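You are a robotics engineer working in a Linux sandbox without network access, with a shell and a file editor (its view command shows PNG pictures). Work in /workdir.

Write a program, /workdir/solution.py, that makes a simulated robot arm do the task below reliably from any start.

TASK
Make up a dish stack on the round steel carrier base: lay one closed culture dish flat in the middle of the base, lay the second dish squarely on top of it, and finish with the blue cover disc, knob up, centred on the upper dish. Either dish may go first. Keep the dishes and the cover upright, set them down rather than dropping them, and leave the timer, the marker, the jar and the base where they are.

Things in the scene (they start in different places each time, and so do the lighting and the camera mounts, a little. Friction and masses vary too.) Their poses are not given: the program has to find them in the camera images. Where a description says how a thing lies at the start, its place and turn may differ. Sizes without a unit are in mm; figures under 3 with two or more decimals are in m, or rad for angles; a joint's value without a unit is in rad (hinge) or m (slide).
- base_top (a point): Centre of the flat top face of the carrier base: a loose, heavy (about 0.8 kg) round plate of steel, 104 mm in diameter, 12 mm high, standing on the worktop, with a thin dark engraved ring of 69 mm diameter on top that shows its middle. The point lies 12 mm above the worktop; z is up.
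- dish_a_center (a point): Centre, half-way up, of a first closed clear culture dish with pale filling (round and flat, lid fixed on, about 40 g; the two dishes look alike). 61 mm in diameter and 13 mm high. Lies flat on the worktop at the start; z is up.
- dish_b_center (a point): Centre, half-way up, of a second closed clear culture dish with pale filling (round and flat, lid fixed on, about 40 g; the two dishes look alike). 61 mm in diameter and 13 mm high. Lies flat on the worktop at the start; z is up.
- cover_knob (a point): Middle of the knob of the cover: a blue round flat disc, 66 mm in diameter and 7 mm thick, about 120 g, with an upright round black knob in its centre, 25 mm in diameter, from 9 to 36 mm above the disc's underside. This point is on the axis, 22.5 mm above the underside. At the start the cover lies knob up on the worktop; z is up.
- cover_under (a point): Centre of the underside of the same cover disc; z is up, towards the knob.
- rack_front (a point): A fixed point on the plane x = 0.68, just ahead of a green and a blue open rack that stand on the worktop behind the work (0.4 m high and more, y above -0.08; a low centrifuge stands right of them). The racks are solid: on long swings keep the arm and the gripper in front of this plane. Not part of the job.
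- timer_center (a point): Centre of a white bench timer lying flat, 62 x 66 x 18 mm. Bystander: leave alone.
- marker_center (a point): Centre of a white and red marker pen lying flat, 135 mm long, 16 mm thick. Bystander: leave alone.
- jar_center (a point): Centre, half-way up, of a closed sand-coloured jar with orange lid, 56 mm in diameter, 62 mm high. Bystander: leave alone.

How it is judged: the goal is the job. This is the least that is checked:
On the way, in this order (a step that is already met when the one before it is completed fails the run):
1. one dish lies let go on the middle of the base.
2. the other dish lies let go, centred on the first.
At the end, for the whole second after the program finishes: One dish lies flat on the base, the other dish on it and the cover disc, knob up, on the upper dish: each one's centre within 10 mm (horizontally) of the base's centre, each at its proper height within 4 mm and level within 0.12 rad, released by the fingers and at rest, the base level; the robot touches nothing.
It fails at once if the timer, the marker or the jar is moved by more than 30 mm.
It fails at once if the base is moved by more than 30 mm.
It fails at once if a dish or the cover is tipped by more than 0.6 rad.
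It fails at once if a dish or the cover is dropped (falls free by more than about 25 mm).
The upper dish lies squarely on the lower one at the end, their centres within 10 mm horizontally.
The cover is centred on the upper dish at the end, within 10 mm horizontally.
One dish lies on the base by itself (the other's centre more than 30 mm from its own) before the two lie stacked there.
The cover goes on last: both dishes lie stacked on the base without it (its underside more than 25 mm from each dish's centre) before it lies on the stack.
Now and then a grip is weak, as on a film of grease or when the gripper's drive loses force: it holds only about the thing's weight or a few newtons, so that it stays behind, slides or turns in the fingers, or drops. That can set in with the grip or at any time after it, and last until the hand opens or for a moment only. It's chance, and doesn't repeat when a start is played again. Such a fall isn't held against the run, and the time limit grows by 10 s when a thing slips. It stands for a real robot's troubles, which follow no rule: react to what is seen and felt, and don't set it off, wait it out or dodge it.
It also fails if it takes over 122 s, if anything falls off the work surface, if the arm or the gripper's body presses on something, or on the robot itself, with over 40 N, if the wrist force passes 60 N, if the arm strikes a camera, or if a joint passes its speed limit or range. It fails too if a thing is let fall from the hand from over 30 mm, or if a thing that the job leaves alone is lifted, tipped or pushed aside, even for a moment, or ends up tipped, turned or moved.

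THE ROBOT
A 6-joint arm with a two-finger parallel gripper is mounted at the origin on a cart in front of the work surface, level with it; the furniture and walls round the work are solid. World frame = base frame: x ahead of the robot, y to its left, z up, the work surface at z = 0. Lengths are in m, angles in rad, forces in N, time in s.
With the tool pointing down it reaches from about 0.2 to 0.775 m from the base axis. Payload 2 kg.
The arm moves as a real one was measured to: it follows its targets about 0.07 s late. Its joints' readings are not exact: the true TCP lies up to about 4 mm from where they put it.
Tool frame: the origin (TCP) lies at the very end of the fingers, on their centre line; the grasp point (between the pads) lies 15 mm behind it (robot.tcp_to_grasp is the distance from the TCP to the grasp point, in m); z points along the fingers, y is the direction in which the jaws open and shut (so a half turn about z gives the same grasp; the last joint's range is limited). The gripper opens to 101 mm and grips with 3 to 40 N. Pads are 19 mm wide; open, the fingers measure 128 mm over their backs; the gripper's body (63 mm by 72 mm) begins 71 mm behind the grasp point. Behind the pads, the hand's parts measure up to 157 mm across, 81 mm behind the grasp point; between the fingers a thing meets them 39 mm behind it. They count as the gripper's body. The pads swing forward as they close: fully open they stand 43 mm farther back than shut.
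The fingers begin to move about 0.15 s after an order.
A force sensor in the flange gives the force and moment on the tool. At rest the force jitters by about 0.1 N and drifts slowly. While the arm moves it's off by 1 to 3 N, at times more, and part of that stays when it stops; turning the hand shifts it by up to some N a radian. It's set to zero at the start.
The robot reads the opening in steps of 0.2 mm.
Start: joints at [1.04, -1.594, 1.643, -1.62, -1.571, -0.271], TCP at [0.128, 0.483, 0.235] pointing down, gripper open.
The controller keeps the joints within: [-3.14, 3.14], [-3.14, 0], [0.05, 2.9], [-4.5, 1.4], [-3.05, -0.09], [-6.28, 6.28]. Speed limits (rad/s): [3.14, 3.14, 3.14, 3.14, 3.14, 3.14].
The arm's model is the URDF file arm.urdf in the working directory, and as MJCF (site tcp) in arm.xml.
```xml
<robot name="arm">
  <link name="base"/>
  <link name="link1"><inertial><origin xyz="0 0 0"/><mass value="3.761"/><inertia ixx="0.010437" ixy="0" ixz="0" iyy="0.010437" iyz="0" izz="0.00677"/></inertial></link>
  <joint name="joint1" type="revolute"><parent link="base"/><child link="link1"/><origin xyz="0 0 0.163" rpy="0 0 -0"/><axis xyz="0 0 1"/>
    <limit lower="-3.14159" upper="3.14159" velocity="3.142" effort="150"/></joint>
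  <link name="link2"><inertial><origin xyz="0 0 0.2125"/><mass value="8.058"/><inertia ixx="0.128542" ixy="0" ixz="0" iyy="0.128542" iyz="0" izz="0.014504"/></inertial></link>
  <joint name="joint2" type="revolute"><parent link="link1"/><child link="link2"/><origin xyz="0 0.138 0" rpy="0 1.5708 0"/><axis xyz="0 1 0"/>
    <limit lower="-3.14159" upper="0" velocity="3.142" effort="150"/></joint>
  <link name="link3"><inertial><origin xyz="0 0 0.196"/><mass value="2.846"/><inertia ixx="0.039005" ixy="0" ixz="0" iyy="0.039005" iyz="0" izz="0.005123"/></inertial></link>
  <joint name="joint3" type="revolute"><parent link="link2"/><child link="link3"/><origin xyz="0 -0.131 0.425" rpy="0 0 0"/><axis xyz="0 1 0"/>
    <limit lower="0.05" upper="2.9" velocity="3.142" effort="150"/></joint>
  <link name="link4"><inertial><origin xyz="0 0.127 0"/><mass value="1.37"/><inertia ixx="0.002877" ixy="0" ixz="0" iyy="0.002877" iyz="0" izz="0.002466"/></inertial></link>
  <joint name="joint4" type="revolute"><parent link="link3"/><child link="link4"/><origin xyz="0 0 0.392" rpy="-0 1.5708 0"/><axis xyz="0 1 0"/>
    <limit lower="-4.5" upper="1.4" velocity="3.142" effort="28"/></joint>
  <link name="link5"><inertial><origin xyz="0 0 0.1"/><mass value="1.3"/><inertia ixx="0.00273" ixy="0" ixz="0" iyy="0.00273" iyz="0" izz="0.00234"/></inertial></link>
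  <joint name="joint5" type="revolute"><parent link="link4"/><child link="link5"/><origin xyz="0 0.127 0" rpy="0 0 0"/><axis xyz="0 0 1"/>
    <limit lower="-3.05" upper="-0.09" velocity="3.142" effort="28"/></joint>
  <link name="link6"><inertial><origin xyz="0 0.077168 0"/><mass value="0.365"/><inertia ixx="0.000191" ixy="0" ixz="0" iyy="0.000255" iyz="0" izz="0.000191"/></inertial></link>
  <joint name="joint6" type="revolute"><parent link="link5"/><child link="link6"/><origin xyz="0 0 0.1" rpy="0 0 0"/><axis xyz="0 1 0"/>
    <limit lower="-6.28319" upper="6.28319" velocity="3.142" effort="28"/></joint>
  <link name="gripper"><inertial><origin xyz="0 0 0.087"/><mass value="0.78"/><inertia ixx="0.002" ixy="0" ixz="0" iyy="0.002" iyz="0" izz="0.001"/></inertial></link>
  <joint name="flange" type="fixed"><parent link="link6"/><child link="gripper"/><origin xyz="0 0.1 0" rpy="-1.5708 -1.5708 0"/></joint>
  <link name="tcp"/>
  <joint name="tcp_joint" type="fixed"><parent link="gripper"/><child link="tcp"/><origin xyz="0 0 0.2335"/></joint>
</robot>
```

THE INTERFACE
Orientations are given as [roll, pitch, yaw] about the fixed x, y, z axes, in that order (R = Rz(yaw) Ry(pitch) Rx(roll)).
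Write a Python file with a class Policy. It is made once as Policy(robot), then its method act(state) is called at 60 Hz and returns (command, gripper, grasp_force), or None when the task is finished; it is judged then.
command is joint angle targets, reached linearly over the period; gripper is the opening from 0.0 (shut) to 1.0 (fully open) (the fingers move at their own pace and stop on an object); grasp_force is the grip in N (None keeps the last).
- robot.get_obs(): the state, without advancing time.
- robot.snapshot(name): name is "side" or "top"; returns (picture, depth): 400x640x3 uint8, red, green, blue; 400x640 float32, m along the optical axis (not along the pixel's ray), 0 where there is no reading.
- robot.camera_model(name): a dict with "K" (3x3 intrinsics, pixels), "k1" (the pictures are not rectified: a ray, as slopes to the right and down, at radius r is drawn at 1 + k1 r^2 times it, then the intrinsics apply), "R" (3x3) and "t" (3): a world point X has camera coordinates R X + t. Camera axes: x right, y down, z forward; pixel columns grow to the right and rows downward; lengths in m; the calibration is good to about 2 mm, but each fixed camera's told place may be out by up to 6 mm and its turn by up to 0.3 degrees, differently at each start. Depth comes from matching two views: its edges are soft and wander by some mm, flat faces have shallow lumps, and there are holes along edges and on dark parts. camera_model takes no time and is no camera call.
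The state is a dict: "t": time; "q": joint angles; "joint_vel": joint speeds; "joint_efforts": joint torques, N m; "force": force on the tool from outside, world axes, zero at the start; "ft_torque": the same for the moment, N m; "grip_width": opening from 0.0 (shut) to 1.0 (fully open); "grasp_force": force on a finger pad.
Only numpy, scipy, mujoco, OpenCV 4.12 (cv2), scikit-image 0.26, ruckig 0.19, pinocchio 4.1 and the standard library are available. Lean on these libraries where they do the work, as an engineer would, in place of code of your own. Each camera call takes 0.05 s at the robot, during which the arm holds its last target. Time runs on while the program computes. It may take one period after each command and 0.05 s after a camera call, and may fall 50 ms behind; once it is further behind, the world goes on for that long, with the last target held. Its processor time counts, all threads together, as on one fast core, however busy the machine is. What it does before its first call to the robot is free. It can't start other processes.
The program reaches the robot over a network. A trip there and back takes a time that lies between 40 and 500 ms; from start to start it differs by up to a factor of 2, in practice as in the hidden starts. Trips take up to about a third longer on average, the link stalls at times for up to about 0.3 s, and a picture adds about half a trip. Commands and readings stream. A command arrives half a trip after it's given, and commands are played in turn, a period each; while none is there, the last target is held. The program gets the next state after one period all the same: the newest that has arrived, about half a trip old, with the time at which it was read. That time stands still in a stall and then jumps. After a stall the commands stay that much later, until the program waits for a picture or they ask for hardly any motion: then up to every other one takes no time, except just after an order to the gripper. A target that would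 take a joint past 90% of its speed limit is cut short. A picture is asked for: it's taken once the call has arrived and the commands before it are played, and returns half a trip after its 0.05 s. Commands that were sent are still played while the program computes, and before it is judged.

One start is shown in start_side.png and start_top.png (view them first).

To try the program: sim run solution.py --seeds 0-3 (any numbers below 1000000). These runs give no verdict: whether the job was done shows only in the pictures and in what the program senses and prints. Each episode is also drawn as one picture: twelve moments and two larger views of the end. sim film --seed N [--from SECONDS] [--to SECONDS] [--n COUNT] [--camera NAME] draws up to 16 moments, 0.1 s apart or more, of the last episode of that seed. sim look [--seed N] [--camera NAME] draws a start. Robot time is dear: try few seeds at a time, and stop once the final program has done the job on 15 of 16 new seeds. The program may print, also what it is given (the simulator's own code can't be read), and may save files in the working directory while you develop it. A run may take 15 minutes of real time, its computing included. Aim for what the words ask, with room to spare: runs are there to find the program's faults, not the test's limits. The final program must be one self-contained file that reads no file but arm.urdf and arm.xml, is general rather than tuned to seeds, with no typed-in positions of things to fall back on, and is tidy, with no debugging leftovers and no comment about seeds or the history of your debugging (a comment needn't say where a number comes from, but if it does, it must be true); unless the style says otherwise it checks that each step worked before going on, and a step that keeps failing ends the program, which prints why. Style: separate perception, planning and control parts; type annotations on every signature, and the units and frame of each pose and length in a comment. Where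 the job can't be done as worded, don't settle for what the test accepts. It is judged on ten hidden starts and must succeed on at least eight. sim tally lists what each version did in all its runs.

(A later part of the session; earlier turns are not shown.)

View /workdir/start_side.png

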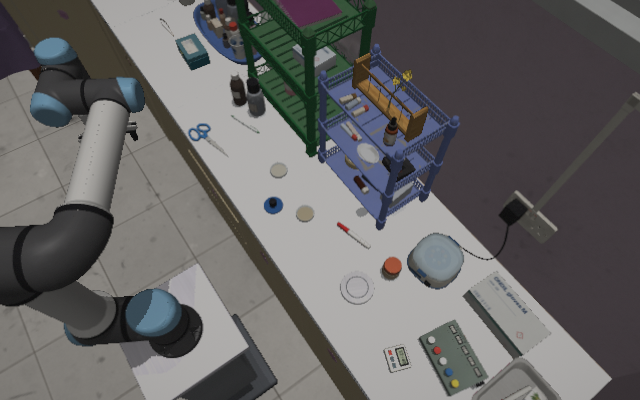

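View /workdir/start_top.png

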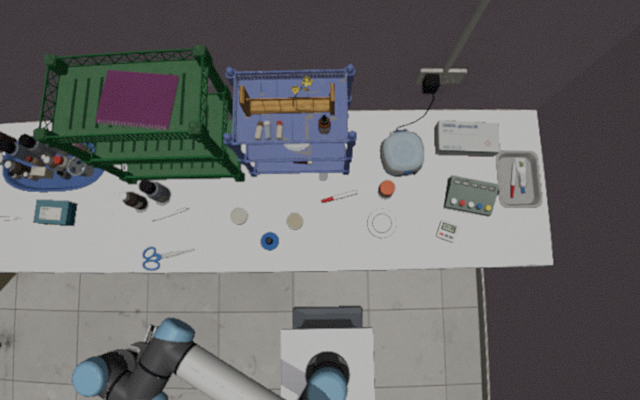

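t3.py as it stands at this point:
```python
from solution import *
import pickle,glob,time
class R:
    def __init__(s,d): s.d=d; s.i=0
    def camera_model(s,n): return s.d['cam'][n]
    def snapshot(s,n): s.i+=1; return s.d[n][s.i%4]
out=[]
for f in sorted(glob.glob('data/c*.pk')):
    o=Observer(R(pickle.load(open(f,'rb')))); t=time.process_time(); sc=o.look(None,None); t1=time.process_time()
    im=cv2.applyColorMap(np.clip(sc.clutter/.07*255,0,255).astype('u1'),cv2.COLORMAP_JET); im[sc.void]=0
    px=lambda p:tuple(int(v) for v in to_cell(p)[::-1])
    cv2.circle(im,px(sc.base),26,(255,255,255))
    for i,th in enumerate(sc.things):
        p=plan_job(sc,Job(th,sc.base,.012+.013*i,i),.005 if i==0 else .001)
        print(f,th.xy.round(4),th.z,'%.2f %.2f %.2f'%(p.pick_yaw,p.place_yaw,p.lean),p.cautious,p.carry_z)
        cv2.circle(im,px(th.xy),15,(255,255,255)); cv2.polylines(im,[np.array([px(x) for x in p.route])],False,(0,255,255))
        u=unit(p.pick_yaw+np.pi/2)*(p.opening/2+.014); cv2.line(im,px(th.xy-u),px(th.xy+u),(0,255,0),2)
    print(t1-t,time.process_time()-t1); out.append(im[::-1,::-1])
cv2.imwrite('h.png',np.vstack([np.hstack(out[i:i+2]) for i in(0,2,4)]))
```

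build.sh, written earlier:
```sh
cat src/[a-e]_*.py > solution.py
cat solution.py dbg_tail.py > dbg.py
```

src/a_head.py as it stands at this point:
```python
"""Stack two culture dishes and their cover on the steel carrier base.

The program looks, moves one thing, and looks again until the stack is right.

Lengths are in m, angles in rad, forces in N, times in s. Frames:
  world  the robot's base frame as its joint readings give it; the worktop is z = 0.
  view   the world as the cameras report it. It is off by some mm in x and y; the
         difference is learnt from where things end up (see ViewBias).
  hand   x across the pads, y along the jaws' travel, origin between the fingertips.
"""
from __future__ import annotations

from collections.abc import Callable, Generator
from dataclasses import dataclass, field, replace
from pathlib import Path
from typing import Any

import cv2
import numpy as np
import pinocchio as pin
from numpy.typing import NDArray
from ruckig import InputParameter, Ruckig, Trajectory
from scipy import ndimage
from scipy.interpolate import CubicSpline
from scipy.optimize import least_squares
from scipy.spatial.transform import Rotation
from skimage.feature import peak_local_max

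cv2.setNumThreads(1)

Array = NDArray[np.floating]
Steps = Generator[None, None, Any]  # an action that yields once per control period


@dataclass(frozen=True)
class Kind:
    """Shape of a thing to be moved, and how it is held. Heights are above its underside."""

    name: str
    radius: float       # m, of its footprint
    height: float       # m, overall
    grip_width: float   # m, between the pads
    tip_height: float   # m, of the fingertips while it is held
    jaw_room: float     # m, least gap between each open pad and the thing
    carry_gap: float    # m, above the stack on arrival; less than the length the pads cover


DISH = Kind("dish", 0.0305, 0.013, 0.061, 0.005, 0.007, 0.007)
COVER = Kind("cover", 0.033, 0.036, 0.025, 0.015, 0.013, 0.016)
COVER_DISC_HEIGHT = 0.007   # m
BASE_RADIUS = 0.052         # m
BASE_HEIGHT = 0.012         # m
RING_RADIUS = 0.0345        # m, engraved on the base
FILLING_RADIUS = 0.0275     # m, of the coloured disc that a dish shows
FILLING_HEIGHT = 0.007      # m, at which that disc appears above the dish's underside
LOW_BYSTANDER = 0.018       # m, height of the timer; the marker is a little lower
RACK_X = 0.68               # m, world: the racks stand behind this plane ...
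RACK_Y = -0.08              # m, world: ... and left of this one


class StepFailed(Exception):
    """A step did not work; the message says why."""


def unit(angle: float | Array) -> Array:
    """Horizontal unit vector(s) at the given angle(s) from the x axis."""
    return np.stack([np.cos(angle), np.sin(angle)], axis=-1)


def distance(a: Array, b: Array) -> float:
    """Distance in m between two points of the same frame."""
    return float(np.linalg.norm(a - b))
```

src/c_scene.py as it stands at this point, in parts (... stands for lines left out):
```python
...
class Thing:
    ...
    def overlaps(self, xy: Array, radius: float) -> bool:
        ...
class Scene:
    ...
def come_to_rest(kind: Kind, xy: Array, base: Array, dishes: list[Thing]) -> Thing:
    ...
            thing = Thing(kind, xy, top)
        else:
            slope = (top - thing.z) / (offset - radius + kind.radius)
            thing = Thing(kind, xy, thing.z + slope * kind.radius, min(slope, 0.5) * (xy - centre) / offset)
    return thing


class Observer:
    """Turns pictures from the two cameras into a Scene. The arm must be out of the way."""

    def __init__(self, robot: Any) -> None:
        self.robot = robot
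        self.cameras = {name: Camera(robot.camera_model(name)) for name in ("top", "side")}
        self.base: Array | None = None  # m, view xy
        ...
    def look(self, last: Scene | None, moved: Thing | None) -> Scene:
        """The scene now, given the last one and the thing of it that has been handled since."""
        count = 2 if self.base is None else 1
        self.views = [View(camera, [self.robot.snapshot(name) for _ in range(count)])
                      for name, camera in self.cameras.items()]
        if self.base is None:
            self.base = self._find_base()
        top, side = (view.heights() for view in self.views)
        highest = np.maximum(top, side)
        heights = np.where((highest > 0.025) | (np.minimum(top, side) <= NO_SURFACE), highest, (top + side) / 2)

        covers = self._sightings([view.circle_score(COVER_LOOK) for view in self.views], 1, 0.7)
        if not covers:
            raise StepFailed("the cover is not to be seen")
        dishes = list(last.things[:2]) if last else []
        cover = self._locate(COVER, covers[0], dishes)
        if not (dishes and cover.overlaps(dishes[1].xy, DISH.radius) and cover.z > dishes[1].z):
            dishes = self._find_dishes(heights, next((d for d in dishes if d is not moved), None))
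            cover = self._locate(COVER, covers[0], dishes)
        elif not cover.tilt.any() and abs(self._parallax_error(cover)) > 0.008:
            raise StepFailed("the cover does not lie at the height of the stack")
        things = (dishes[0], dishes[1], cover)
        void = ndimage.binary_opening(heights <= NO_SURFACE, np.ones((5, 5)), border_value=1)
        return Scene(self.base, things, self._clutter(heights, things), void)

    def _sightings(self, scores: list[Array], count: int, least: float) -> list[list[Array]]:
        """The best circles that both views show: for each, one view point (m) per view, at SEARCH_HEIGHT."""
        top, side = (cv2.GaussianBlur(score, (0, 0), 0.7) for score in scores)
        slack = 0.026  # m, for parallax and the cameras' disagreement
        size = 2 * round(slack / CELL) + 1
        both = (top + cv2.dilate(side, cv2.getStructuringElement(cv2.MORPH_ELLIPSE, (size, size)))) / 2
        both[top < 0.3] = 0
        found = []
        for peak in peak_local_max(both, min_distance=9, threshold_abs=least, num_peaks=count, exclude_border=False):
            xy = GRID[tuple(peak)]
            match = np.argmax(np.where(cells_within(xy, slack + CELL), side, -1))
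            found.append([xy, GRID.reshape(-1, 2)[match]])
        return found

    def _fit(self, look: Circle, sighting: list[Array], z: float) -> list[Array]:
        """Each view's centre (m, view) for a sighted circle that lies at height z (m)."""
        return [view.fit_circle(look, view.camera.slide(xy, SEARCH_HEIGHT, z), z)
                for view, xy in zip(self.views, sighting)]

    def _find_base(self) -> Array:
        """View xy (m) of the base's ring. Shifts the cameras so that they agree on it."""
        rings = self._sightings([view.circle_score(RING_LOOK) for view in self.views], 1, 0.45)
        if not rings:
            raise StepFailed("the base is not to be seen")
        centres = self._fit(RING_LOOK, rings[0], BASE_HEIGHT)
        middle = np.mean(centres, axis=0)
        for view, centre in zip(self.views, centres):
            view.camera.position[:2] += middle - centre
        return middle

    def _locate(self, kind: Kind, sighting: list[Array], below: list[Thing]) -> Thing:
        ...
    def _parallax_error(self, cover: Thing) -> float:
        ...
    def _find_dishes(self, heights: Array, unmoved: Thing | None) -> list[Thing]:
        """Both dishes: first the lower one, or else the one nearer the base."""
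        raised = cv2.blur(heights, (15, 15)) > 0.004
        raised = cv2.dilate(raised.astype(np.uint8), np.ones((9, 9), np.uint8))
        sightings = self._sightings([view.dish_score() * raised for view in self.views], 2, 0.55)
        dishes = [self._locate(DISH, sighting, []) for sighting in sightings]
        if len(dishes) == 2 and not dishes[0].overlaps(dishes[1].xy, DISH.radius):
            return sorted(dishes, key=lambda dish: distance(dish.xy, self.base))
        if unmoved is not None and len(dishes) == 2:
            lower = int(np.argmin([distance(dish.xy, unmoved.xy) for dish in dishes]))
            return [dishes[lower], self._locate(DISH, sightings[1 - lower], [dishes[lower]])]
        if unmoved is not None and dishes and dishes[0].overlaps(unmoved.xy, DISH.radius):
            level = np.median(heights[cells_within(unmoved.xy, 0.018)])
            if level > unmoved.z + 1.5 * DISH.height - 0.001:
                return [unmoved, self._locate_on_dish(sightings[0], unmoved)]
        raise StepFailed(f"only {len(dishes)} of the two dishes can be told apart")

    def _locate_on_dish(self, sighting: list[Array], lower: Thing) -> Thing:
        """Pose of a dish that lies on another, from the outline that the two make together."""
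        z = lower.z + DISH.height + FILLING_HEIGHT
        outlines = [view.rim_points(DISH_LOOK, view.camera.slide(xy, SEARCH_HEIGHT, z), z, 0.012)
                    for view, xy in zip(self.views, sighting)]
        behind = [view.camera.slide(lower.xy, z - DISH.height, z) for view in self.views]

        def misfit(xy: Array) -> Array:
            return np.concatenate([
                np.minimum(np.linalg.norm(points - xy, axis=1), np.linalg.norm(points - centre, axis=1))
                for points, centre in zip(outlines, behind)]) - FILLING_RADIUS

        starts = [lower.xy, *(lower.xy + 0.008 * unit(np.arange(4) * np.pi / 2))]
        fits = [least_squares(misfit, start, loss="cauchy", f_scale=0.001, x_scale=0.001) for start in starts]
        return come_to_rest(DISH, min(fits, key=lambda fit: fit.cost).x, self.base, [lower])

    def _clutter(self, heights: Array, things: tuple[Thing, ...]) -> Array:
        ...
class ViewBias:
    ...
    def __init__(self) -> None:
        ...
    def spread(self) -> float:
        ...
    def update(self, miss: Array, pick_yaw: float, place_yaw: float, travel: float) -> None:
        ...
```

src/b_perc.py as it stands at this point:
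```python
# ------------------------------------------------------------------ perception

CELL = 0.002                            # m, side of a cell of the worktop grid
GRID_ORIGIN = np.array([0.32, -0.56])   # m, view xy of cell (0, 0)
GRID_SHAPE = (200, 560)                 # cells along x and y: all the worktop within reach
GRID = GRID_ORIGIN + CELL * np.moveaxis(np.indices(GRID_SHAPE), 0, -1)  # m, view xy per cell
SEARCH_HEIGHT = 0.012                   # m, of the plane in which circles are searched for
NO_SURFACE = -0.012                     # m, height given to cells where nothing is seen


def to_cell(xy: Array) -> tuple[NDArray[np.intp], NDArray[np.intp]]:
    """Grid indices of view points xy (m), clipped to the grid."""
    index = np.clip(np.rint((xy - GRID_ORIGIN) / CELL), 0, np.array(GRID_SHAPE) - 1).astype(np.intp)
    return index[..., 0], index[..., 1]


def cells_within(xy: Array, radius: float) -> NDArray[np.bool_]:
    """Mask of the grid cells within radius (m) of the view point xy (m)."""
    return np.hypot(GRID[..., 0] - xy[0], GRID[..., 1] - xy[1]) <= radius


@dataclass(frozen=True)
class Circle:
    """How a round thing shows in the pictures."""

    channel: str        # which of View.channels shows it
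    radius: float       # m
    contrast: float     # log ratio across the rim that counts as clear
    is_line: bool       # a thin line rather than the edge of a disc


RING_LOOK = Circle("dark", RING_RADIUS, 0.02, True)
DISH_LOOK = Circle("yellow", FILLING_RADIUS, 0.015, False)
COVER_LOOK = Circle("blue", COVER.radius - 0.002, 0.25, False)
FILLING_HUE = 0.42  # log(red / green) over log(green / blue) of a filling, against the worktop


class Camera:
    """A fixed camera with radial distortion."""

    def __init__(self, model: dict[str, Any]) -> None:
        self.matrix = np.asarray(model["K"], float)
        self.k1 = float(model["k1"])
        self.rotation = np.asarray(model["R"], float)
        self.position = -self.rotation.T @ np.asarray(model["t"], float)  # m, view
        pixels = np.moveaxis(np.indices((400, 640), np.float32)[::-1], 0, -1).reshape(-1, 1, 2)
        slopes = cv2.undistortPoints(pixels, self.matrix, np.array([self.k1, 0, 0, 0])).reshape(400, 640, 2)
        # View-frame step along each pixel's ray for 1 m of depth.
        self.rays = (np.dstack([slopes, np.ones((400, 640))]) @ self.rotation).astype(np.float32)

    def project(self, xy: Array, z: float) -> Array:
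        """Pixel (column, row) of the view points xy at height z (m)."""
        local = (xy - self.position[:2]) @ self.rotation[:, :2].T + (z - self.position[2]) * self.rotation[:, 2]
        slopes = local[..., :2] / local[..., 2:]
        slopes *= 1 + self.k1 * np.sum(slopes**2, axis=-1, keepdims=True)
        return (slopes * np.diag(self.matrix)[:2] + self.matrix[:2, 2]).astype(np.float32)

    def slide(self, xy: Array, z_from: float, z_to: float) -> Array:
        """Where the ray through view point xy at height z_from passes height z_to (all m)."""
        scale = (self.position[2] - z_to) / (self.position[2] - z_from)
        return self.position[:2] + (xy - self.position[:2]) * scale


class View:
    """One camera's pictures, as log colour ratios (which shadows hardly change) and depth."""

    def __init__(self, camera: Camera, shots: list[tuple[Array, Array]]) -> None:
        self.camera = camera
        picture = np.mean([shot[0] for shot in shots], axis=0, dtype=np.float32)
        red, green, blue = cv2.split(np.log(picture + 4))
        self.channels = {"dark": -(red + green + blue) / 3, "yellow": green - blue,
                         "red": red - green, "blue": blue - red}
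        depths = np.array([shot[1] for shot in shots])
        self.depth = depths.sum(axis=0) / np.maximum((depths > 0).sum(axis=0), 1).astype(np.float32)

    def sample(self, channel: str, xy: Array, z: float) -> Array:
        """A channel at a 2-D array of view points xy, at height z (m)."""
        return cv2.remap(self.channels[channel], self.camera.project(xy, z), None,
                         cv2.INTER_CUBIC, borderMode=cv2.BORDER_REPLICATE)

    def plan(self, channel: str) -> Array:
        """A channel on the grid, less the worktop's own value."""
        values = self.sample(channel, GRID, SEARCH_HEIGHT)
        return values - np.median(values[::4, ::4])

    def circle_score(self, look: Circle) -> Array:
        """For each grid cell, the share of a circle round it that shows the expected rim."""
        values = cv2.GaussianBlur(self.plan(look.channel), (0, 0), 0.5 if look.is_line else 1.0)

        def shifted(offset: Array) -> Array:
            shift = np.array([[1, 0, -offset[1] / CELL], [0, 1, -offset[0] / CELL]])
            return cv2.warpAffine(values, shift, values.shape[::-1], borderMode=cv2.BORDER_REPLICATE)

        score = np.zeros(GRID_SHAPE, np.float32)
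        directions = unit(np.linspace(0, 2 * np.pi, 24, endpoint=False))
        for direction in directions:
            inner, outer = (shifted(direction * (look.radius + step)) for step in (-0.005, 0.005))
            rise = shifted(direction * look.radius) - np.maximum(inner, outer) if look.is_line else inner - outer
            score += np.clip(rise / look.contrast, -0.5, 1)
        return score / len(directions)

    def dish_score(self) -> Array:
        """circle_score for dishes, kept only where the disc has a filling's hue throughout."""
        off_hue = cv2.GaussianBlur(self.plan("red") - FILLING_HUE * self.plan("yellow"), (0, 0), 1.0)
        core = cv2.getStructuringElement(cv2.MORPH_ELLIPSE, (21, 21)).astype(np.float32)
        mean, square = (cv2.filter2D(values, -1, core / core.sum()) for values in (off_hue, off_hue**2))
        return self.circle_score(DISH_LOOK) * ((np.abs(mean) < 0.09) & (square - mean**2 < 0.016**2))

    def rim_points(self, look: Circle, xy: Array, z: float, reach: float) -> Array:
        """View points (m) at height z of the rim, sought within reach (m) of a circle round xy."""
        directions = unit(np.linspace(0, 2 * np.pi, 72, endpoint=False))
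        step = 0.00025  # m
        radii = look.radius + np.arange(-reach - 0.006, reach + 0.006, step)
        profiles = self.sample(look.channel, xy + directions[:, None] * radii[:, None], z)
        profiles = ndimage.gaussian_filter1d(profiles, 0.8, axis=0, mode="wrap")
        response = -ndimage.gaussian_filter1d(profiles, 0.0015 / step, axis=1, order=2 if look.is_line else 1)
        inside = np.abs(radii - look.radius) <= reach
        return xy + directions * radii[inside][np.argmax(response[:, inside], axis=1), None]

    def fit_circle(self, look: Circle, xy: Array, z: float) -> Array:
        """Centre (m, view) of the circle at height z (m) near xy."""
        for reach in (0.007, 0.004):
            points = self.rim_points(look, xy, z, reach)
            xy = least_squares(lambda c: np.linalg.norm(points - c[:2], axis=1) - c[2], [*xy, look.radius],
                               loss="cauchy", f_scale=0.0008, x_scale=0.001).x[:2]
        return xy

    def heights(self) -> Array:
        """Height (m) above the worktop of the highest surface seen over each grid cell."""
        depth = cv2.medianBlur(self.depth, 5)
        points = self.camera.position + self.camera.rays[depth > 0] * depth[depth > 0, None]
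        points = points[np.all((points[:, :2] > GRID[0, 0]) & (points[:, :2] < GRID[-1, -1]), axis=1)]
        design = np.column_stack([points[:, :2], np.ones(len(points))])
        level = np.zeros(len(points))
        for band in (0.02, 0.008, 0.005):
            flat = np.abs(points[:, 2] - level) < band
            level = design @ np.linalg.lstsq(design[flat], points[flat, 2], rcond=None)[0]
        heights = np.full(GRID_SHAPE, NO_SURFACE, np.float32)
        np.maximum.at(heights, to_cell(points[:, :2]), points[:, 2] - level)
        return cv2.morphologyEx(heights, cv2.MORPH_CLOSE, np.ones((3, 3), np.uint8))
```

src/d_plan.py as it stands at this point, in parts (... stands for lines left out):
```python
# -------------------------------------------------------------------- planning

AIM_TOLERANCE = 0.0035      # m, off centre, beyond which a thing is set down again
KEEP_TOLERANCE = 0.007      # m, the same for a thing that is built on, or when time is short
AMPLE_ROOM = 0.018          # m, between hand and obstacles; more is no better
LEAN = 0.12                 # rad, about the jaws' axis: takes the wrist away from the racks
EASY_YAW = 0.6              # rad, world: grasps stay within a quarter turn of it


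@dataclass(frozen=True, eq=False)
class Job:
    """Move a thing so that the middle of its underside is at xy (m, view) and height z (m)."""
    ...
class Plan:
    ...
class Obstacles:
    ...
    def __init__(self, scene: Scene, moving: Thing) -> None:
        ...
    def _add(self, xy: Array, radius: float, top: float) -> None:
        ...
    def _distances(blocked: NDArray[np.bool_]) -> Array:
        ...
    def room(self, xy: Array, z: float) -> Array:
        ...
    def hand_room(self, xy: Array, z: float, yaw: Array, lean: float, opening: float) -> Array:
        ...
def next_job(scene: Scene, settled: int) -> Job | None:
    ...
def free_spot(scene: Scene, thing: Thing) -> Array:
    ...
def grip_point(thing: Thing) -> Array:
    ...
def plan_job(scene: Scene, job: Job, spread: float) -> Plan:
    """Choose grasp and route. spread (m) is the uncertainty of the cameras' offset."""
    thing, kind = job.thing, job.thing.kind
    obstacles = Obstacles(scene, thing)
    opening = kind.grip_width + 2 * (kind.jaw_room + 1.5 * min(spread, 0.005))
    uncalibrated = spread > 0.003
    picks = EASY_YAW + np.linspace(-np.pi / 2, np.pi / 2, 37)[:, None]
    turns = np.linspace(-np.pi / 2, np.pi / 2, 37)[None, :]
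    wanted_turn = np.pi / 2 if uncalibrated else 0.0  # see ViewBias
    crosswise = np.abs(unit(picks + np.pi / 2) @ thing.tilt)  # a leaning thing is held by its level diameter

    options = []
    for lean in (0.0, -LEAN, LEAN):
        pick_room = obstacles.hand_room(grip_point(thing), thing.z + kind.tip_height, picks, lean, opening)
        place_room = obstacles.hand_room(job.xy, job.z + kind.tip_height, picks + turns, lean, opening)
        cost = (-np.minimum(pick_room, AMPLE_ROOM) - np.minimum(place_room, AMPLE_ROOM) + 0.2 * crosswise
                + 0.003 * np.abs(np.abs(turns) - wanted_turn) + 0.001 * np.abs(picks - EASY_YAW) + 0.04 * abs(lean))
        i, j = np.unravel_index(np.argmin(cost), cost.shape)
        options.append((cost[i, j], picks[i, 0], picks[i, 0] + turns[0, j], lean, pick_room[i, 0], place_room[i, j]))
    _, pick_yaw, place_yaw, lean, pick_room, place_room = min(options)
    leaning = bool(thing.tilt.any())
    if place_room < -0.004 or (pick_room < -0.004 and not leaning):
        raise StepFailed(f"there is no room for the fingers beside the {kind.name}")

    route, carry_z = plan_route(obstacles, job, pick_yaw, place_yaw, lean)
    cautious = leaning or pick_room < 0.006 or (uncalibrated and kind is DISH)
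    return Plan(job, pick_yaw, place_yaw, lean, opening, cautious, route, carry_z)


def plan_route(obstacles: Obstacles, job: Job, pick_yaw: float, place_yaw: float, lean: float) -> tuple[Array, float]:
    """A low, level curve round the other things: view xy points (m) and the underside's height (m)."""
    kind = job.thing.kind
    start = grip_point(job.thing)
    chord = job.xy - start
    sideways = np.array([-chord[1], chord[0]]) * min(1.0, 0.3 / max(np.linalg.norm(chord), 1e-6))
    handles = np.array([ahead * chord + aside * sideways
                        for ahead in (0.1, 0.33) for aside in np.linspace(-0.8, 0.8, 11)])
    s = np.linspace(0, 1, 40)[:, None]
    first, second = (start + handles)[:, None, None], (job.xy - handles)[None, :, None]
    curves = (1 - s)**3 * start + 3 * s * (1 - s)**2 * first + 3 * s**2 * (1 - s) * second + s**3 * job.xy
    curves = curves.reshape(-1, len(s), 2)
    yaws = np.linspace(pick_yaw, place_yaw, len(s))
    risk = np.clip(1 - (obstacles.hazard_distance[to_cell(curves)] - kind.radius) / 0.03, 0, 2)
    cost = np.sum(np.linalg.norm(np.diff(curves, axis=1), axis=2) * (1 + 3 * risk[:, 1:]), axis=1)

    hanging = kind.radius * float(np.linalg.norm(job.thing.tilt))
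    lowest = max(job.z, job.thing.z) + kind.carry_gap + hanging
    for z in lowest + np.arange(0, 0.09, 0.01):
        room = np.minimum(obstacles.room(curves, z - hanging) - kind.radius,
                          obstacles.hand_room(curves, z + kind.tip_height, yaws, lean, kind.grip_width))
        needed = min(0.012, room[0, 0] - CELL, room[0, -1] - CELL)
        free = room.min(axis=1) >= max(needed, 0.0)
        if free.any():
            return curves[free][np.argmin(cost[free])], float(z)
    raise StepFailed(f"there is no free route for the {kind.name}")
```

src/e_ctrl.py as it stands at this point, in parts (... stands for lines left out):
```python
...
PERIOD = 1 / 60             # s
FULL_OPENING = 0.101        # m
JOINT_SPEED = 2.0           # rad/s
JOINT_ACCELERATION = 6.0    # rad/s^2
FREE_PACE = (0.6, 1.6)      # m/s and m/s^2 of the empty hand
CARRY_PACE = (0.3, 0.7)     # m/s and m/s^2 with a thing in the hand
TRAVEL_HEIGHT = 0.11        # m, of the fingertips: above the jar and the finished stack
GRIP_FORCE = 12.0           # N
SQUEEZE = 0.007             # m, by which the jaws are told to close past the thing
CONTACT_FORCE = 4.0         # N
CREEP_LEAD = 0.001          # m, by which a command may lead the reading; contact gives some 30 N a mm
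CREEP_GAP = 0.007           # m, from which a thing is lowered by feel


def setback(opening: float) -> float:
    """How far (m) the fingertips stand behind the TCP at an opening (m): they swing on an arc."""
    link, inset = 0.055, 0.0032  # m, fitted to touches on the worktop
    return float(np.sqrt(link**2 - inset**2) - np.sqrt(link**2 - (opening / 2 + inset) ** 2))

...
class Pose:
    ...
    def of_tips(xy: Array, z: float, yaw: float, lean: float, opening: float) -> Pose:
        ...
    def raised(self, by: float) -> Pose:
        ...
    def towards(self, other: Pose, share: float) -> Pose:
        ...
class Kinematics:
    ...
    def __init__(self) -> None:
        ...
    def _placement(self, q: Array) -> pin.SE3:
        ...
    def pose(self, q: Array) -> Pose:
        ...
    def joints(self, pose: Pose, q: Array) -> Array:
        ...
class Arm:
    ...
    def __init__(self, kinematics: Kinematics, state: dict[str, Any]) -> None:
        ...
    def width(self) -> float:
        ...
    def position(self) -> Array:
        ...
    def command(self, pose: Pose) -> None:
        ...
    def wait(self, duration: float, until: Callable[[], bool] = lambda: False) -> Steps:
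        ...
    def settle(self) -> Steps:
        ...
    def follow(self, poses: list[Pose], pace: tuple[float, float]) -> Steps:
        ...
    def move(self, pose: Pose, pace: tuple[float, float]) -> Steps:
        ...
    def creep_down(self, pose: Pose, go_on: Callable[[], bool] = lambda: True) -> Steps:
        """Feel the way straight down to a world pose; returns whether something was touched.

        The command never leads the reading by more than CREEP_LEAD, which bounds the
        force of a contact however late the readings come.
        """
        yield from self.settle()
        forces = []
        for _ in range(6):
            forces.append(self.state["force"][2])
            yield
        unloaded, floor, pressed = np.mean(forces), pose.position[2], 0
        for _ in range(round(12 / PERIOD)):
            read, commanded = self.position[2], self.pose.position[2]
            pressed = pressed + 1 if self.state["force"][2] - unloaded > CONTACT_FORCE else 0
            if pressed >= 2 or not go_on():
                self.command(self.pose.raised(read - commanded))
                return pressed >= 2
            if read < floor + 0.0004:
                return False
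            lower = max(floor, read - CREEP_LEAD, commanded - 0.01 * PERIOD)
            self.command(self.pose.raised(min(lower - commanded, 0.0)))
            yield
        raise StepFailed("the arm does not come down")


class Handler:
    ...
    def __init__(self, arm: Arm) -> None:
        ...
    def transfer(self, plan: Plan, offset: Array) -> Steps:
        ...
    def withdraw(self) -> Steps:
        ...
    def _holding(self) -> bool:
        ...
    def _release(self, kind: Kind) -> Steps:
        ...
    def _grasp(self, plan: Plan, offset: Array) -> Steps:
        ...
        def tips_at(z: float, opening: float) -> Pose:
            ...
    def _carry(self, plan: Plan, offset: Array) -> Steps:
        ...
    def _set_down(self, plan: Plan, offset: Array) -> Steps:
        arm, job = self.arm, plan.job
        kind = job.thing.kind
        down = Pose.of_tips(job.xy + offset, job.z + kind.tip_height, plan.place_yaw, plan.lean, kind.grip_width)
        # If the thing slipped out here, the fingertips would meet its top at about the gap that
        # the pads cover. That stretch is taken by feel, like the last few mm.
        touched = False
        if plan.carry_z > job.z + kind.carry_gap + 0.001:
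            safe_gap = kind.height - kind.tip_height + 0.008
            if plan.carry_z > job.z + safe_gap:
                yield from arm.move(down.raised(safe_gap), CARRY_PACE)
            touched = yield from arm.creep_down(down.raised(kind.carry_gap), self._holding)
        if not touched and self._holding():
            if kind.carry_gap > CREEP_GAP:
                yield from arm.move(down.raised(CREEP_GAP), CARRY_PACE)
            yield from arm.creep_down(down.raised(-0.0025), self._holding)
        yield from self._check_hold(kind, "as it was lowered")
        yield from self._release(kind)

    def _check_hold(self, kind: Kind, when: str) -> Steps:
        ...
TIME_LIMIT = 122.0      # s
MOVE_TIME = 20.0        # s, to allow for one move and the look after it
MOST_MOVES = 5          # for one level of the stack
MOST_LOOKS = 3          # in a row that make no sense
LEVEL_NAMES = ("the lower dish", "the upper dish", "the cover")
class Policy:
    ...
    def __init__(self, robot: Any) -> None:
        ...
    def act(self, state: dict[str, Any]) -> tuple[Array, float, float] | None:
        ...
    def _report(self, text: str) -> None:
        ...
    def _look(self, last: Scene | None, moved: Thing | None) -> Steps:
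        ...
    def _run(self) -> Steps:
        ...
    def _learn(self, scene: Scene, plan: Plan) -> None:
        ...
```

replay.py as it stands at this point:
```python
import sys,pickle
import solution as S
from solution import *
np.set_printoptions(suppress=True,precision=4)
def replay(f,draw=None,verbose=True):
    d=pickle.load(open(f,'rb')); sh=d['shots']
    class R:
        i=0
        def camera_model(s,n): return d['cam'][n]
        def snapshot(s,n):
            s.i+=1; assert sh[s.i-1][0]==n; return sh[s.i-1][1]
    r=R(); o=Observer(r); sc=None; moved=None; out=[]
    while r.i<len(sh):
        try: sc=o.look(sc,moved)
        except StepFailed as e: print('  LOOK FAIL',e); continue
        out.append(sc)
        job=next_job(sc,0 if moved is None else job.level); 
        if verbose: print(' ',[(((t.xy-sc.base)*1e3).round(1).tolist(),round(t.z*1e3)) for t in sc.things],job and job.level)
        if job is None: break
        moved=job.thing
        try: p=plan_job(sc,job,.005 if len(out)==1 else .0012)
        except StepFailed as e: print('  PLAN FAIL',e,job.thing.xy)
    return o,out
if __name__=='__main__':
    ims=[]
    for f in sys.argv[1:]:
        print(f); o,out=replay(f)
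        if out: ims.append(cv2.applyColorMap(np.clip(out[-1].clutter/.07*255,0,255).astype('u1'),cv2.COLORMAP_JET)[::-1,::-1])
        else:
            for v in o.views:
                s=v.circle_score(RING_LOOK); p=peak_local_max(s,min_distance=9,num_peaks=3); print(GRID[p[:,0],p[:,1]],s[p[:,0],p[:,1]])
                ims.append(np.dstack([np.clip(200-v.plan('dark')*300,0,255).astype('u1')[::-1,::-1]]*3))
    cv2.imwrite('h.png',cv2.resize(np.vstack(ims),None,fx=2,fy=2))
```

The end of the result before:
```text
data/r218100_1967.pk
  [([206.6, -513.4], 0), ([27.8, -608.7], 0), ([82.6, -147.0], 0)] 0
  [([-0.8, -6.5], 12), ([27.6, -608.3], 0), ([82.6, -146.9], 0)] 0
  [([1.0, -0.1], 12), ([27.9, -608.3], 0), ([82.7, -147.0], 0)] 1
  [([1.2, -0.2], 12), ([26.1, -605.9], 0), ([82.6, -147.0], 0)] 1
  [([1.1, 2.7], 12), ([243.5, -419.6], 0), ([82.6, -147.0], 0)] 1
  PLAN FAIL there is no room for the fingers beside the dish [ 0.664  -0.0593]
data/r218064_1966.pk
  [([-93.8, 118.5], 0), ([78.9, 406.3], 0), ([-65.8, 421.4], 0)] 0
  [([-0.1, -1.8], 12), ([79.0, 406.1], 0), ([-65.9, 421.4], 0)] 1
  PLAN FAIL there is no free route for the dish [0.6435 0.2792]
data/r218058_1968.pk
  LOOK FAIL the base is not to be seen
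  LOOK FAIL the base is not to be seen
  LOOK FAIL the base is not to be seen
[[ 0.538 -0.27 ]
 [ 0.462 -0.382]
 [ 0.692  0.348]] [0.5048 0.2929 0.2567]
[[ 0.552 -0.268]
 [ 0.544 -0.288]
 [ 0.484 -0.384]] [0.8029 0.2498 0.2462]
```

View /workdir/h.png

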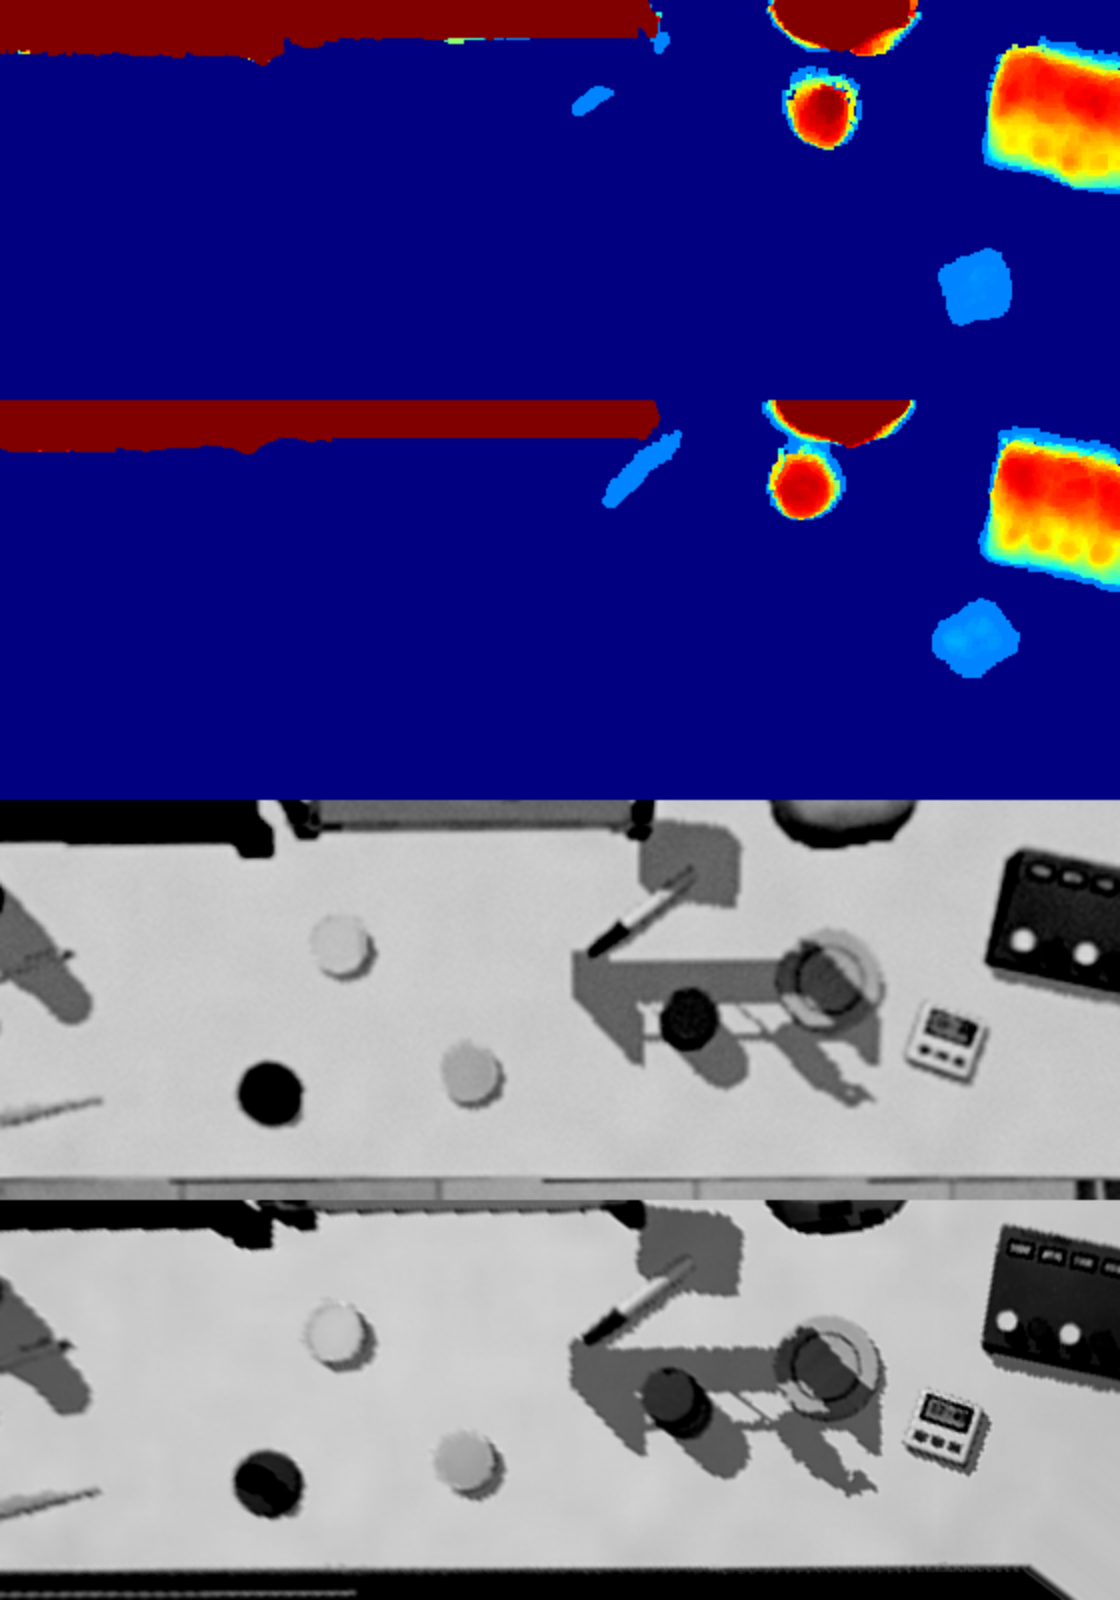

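```bash
cd /workdir; python - <<'E'
def ed(f,*pairs):
    s=open(f).read()
    for a,b in pairs:
        if isinstance(a,tuple):
            i=s.index(a[0]); j=s.index(a[1],i); s=s[:i]+b+s[j:]
        else:
            assert a in s,a; s=s.replace(a,b)
    open(f,'w').write(s)
ed('src/a_head.py',
 ('# m, above the stack on arrival; less than the length the pads cover','# m, above the stack on arrival: more than it can slide down in the pads'),
 ('0.005, 0.007, 0.007)','0.005, 0.007, 0.015)'),('0.013, 0.016)','0.013, 0.028)'),
 ('RING_RADIUS = 0.0345        # m, engraved on the base','RING_RADIUS = 0.0335        # m, to the middle of the line engraved on the base'))
ed('src/c_scene.py',
 (('        if self.base is None:\n            self.base = self._find','        covers ='),'''        top, side = (view.heights() for view in self.views)
        highest = np.maximum(top, side)
        heights = np.where(np.minimum(top, side) <= NO_SURFACE, highest, (top + side) / 2)
        if self.base is None:
            self.base = self._find_base(heights)

'''),
 ('''        return Scene(self.base, things, self._clutter(heights, things), void)''','''        return Scene(self.base, things, self._clutter(np.where(highest > 0.025, highest, heights), things), void)'''),
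 ('top, side = (cv2.GaussianBlur(score, (0, 0), 0.7) for score in scores)','top, side = (0.8 * score + 0.2 * cv2.GaussianBlur(score, (0, 0), 1.0) for score in scores)'),
 ('both[top < 0.3] = 0','both[top < 0.2] = 0'),
 ('def _find_base(self) -> Array:','def _find_base(self, heights: Array) -> Array:'),
 ('''[view.circle_score(RING_LOOK) for view in self.views], 1, 0.45)''','''[view.circle_score(RING_LOOK) * plateau for view in self.views], 1, 0.35)'''),
 ('''        rings = self''','''        plateau = raised_discs(heights, 0.04, 0.005, 0.02)
        rings = self'''),
 ('class Observer:','''def raised_discs(heights: Array, radius: float, low: float, high: float) -> NDArray[np.bool_]:
    """Grid cells near the middle of a disc of this radius that mostly stands between two heights (all m)."""
    within = ((heights > low) & (heights < high)).astype(np.float32)
    mostly = (disc_mean(within, radius) > 0.7).astype(np.uint8)
    return cv2.dilate(mostly, np.ones((11, 11), np.uint8)) > 0


class Observer:'''),
 (('        raised = cv2.blur','    def _locate_on_dish'),'''        raised = raised_discs(heights, 0.022, 0.004, 0.05)
        scores = [view.dish_score() * raised for view in self.views]
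        if unmoved is not None:
            # Dishes that overlap hide part of each other's rim, so less will do there.
            near = cells_within(unmoved.xy, 2 * DISH.radius + 0.01)
            sightings = self._sightings([score * near for score in scores], 2, 0.45)
            dishes = [self._locate(DISH, sighting, []) for sighting in sightings]
            if len(dishes) == 2 and 0.02 < distance(dishes[0].xy, dishes[1].xy) < 2 * DISH.radius - 0.003:
                lower = int(np.argmin([distance(dish.xy, unmoved.xy) for dish in dishes]))
                return [dishes[lower], self._locate(DISH, sightings[1 - lower], [dishes[lower]])]
            level = np.median(heights[cells_within(unmoved.xy, 0.018)])
            if dishes and level > unmoved.z + 1.5 * DISH.height - 0.001:
                return [unmoved, self._locate_on_dish(sightings[0], unmoved)]
        dishes = [self._locate(DISH, sighting, []) for sighting in self._sightings(scores, 2, 0.7)]
        if len(dishes) < 2 or dishes[0].overlaps(dishes[1].xy, DISH.radius):
            raise StepFailed("the two dishes cannot be made out")
        return sorted(dishes, key=lambda dish: distance(dish.xy, self.base))

'''))
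ed('src/b_perc.py',
 ('''        core = cv2.getStructuringElement(cv2.MORPH_ELLIPSE, (21, 21)).astype(np.float32)
        mean, square = (cv2.filter2D(values, -1, core / core.sum()) for values in (off_hue, off_hue**2))
''','''        mean, square = disc_mean(off_hue, 0.02), disc_mean(off_hue**2, 0.02)
'''),
 ('''@dataclass(frozen=True)
class Circle''','''def disc_mean(values: Array, radius: float) -> Array:
    """For each grid cell, the mean of the values within radius (m) of it."""
    size = 2 * round(radius / CELL) + 1
    disc = cv2.getStructuringElement(cv2.MORPH_ELLIPSE, (size, size)).astype(np.float32)
    return cv2.filter2D(values, -1, disc / disc.sum())


@dataclass(frozen=True)
class Circle'''))
ed('src/d_plan.py',
 ('LEAN = 0.12 ','LEAN = 0.16 '),('0.04 * abs(lean)','0.025 * abs(lean)'),
 ('if place_room < -0.004 or (pick_room < -0.004 and not leaning):','if place_room < -MODEL_SLACK or (pick_room < -MODEL_SLACK and not leaning):'),
 ('LEAN = 0.16','MODEL_SLACK = 0.008         # m, by which hand and obstacles together are modelled too large\nLEAN = 0.16'),
 (('    risk = np.clip','\n\n\n') if 0 else ('    risk = np.clip','    raise StepFailed(f"there is no free route'),'''    risk = np.clip(1 - (obstacles.hazard_distance[to_cell(curves)] - kind.radius) / 0.03, 0, 2)
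    cost = np.sum(np.linalg.norm(np.diff(curves, axis=1), axis=2) * (1 + 3 * risk[:, 1:]), axis=1)
    from_start, from_end = (np.linalg.norm(curves - end, axis=2) for end in (start, job.xy))

    hanging = kind.radius * float(np.linalg.norm(job.thing.tilt))
    lowest = max(job.z, job.thing.z) + kind.carry_gap + hanging
    for z in lowest + np.arange(0, 0.09, 0.01):
        # The thing may slide down in the pads until its top is level with the fingertips.
        underside = z - hanging - (kind.height - kind.tip_height)
        room = np.minimum(obstacles.room(curves, underside) - kind.radius,
                          obstacles.hand_room(curves, z + kind.tip_height, yaws, lean, kind.grip_width))
        # Where an end of the route is cramped, the room only has to grow from there.
        needed = np.minimum(room[0, 0] + 0.15 * from_start, room[0, -1] + 0.15 * from_end) - 2 * CELL
        free = np.all(room >= np.minimum(needed, 0.012), axis=1)
        if free.any():
            return curves[free][np.argmin(cost[free])], float(z)
'''))
ed('src/e_ctrl.py',
 ('CREEP_LEAD = 0.001          #','CREEP_LEAD = 0.0012         #'),
 ('CREEP_GAP = 0.007           # m, from which a thing is lowered by feel\n',''),
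 ('round(12 / PERIOD)','round(25 / PERIOD)'),
 (("        # If the thing slipped out here",'        yield from self._check_hold(kind, "as it was lowered")'),'''        if plan.carry_z > job.z + kind.carry_gap + 0.001:
            yield from arm.move(down.raised(kind.carry_gap), CARRY_PACE)
        # The rest goes by feel: the thing may hang low, or slip out and lie under the fingertips.
        yield from arm.creep_down(down.raised(-OVERREACH), self._holding)
'''),
 ('CONTACT_FORCE = ','OVERREACH = 0.0025          # m, by which a support is sought below its expected height\nCONTACT_FORCE = '))
E
sh build.sh; sed -i 's/^        job=next_job/        if verbose and len(out)>1: print("   level",[round(float(np.median(v.heights()[cells_within(sc.base,.018)]))*1e3,1) for v in o.views], "parallax %.1f"%(o._parallax_error(sc.things[2])*1e3))\n&/' replay.py; python replay.py data/r*.pk; python t3.py | tail -8
```

```text
data/r218008_1874.pk
  [([66.8, 111.8], 0), ([112.9, -127.8], 0), ([-69.9, -370.4], 0)] 0
   level [22.4, 23.7] parallax 4.9
  [([0.4, -1.5], 12), ([113.1, -127.6], 0), ([-69.9, -370.4], 0)] 1
   level [35.6, 37.9] parallax 4.9
  [([0.4, -1.5], 12), ([1.4, 0.5], 25), ([-69.9, -370.4], 0)] 2
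   level [54.6, 46.6] parallax 2.8
  [([0.4, -1.5], 12), ([1.4, 0.5], 25), ([1.2, 1.3], 38)] None
data/r218010_1875.pk
  [([-60.9, 215.6], 0), ([-107.2, -438.5], 0), ([12.2, 335.8], 0)] 0
   level [25.1, 22.3] parallax 0.3
  [([-1.5, -1.5], 12), ([-107.2, -438.4], 0), ([12.3, 335.9], 0)] 1
   level [37.4, 34.2] parallax 0.3
  [([-1.5, -1.5], 12), ([-0.2, -1.5], 25), ([12.3, 335.9], 0)] 2
   level [51.5, 41.9] parallax 1.8
  [([-1.5, -1.5], 12), ([-0.2, -1.5], 25), ([-1.0, -0.3], 38)] None
data/r218058_1968.pk
  [([-92.9, 361.5], 0), ([35.4, 491.4], 0), ([-113.6, 563.2], 0)] 0
data/c4_973.pk [ 0.5068 -0.2979] 0.0 0.86 -0.71 0.00 True 0.037
data/c4_973.pk [0.5814 0.3152] 0.0 0.60 0.60 0.00 False 0.04
data/c4_973.pk [0.473 0.125] 0.0 0.60 0.60 0.00 False 0.066
0.649152763 0.10021252099999955
data/c5_976.pk [0.4097 0.1204] 0.0 0.60 -0.97 0.00 True 0.027
data/c5_976.pk [ 0.6326 -0.0761] 0.0 0.60 0.60 -0.16 False 0.04
data/c5_976.pk [ 0.4115 -0.0803] 0.0 0.60 0.60 0.00 False 0.066
0.6427449970000003 0.09048215700000029
Traceback (most recent call last):
  File "/workdir/replay.py", line 28, in <module>
    print(f); o,out=replay(f)
                    ~~~~~~^^^
  File "/workdir/replay.py", line 14, in replay
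    try: sc=o.look(sc,moved)
            ~~~~~~^^^^^^^^^^
  File "/workdir/solution.py", line 282, in look
    self.views = [View(camera, [self.robot.snapshot(name) for _ in range(count)])
                                ~~~~~~~~~~~~~~~~~~~^^^^^^
  File "/workdir/replay.py", line 11, in snapshot
    s.i+=1; assert sh[s.i-1][0]==n; return sh[s.i-1][1]
                   ^^^^^^^^^^^^^^^
AssertionError
```

```bash
cd /workdir; sed -i 's/elif not cover.tilt.any() and abs(self._parallax_error(cover)) > 0.008:/elif not cover.tilt.any() and self._parallax_error(cover) < -0.6 * DISH.height:/; s/the cover does not lie at the height of the stack/the cover lies too low to be on both dishes/' src/c_scene.py; sh build.sh; mv data/r218058_1968.pk data/x11.pk; python replay.py data/r218100_1967.pk data/r218064_1966.pk; sim run dbg.py --seeds 27,11,28,5 2>&1 | grep -v drawn
```

```text
data/r218100_1967.pk
  [([206.6, -513.4], 0), ([27.8, -608.7], 0), ([82.6, -147.0], 0)] 0
   level [23.9, 25.1] parallax 2.0
  [([-0.8, -6.5], 12), ([27.7, -608.3], 0), ([82.6, -146.9], 0)] 0
   level [23.7, 20.6] parallax 2.1
  [([1.0, -0.1], 12), ([27.9, -608.3], 0), ([82.7, -147.0], 0)] 1
   level [24.2, 22.6] parallax 2.3
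  [([1.2, -0.2], 12), ([26.1, -605.9], 0), ([82.6, -147.0], 0)] 1
   level [37.4, 34.8] parallax 2.3
  [([1.2, -0.2], 12), ([-0.4, -0.4], 25), ([82.6, -147.0], 0)] 2
data/r218064_1966.pk
  [([-93.8, 118.4], 0), ([78.9, 406.3], 0), ([-65.8, 421.4], 0)] 0
   level [24.7, 25.6] parallax 4.7
  [([-0.1, -1.8], 12), ([79.0, 406.1], 0), ([-65.9, 421.4], 0)] 1
seed 27: ran (71.52 s, 1.38 s of it while the program computed)
  peaks (forces smoothed over 0.04 s; joint_speed as a share of its limit): {'wrist_N': 19.06, 'joint_speed': 0.62}
  printed:
       PLAN dish [470.7  -8.4] 0.0 [0. 0.] -> [ 564.5 -126.8] 12 yaw 0.60 -0.97 lean 0.00 open 90 caut 1 carry 27 spread 5.0 b [0. 0.]
         creep 4.3-8.2 touched False above floor 0.4 w 90.0 F 0.0
     10.9 s  the dish slipped out as it was lifted
       PLAN dish [471.1  -9.1] 0.0 [0. 0.] -> [ 564.5 -126.8] 12 yaw 0.60 -0.97 lean 0.00 open 90 caut 1 carry 27 spread 5.0 b [0. 0.]
         creep 16.3-20.3 touched False above floor 0.4 w 90.0 F 0.0
         creep 23.8-28.1 touched True above floor 3.4 w 59.7 F 13.6
     32.2 s  the dish lies 1.6 mm from where it was meant to
       PLAN dish [643.5 278.9] 0.0 [0. 0.] -> [ 564.5 -127.6] 25 yaw 0.34 0.34 lean -0.16 open 80 caut 1 carry 40 spread 1.6 b [0.4 0.9]
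         creep 34.4-38.4 touched False above floor 0.3 w 79.7 F 0.0
         creep 43.2-47.9 touched True above floor 1.9 w 59.9 F 13.5
     51.9 s  the dish lies 1.0 mm from where it was meant to
       PLAN cover [498.6 294.5] 0.0 [0. 0.] -> [ 564.9 -127.6] 38 yaw 0.60 0.60 lean 0.00 open 54 caut 0 carry 66 spread 1.0 b [-0.2  1.5]
         creep 58.7-66.0 touched True above floor 2.6 w 24.4 F 11.3
     70.0 s  the cover lies 1.0 mm from where it was meant to
     70.0 s  the stack stands; seen 1.6, 1.7, 1.0 mm off the base's centre, from the bottom up
    data/r218338_2171.pk
seed 11: ran (56.96 s, 1.12 s of it while the program computed)
  peaks (forces smoothed over 0.04 s; joint_speed as a share of its limit): {'wrist_N': 17.84, 'joint_speed': 0.63}
  printed:
       PLAN dish [452.4  92.5] 0.0 [0. 0.] -> [ 545.3 -269.1] 12 yaw 0.60 -0.97 lean 0.00 open 90 caut 1 carry 27 spread 5.0 b [0. 0.]
         creep 3.8-7.3 touched False above floor 0.3 w 90.0 F 0.0
         creep 12.7-16.4 touched True above floor 3.7 w 59.7 F 13.5
     20.8 s  the dish lies 1.5 mm from where it was meant to
       PLAN dish [580.3 222.3] 0.0 [0. 0.] -> [ 545.1 -269.8] 25 yaw 0.60 0.60 lean 0.00 open 81 caut 0 carry 40 spread 2.1 b [1.1 0.5]
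         creep 28.6-32.6 touched True above floor 2.6 w 59.7 F 13.4
     36.8 s  the dish lies 1.5 mm from where it was meant to
       PLAN cover [431.5 294.2] 0.0 [0. 0.] -> [ 545.7 -268.9] 38 yaw 0.60 0.60 lean 0.00 open 54 caut 0 carry 66 spread 0.9 b [1.3 0.2]
         creep 44.3-51.3 touched True above floor 3.2 w 24.1 F 11.2
     55.4 s  the cover lies 0.2 mm from where it was meant to
     55.4 s  the stack stands; seen 1.5, 0.9, 0.7 mm off the base's centre, from the bottom up
    data/r218327_2168.pk
seed 28: ran (60.19 s, 1.02 s of it while the program computed)
  peaks (forces smoothed over 0.04 s; joint_speed as a share of its limit): {'wrist_N': 19.59, 'joint_speed': 0.63}
  printed:
       PLAN dish [558.3  41.1] 0.0 [0. 0.] -> [ 574.  -118.1] 12 yaw 0.16 -1.41 lean 0.00 open 90 caut 1 carry 27 spread 5.0 b [0. 0.]
         creep 4.4-8.8 touched False above floor 0.4 w 90.0 F 0.0
         creep 12.6-17.5 touched True above floor 2.9 w 59.7 F 13.6
     21.9 s  the dish lies 2.9 mm from where it was meant to
       PLAN dish [493.9 116.6] 0.0 [0. 0.] -> [ 573.1 -116.9] 25 yaw 0.60 0.60 lean 0.00 open 80 caut 0 carry 40 spread 1.6 b [ 1.8 -3.3]
         creep 28.8-33.7 touched True above floor 3.2 w 59.7 F 13.6
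     38.0 s  the dish lies 1.2 mm from where it was meant to
       PLAN cover [574.8 381.9] 0.0 [0. 0.] -> [ 573.8 -116.9] 38 yaw 0.60 0.60 lean 0.00 open 53 caut 0 carry 66 spread 0.8 b [ 2.1 -3.8]
         creep 45.3-54.3 touched True above floor 2.0 w 24.4 F 11.1
     58.6 s  the cover lies 0.3 mm from where it was meant to
     58.6 s  the stack stands; seen 2.9, 2.3, 1.1 mm off the base's centre, from the bottom up
    data/r218324_2167.pk
seed 5: ran (56.7 s, 1.13 s of it while the program computed)
  peaks (forces smoothed over 0.04 s; joint_speed as a share of its limit): {'wrist_N': 16.5, 'joint_speed': 0.63}
  printed:
       PLAN dish [409.8 120.4] 0.0 [0. 0.] -> [522.7 337. ] 12 yaw 0.60 -0.97 lean 0.00 open 90 caut 1 carry 27 spread 5.0 b [0. 0.]
         creep 3.4-6.3 touched False above floor 0.3 w 90.0 F 0.0
         creep 10.0-13.0 touched True above floor 4.0 w 59.7 F 13.6
     16.2 s  the dish lies 2.7 mm from where it was meant to
       PLAN dish [632.5 -76.1] 0.0 [0. 0.] -> [522.8 335.7] 25 yaw 0.08 0.08 lean -0.16 open 80 caut 0 carry 40 spread 1.8 b [0.6 1.5]
         creep 23.2-26.4 touched True above floor 2.6 w 59.7 F 13.5
     29.5 s  the dish lies 2.4 mm from where it was meant to
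       PLAN dish [524.2 337.7] 25.0 [0. 0.] -> [522.8 335.7] 25 yaw 0.60 0.60 lean 0.00 open 78 caut 0 carry 40 spread 1.2 b [1.7 0.1]
         creep 33.7-36.9 touched True above floor 2.7 w 59.9 F 13.4
     40.0 s  the dish lies 1.1 mm from where it was meant to
       PLAN cover [411.5 -80.3] 0.0 [0. 0.] -> [523.3 336.4] 38 yaw 0.60 0.60 lean 0.00 open 54 caut 0 carry 66 spread 0.9 b [1.4 0.3]
         creep 46.9-52.1 touched True above floor 3.9 w 24.1 F 11.4
     55.2 s  the cover lies 0.8 mm from where it was meant to
     55.2 s  the stack stands; seen 2.7, 1.7, 1.5 mm off the base's centre, from the bottom up
    data/r218321_2169.pk
4 run
```

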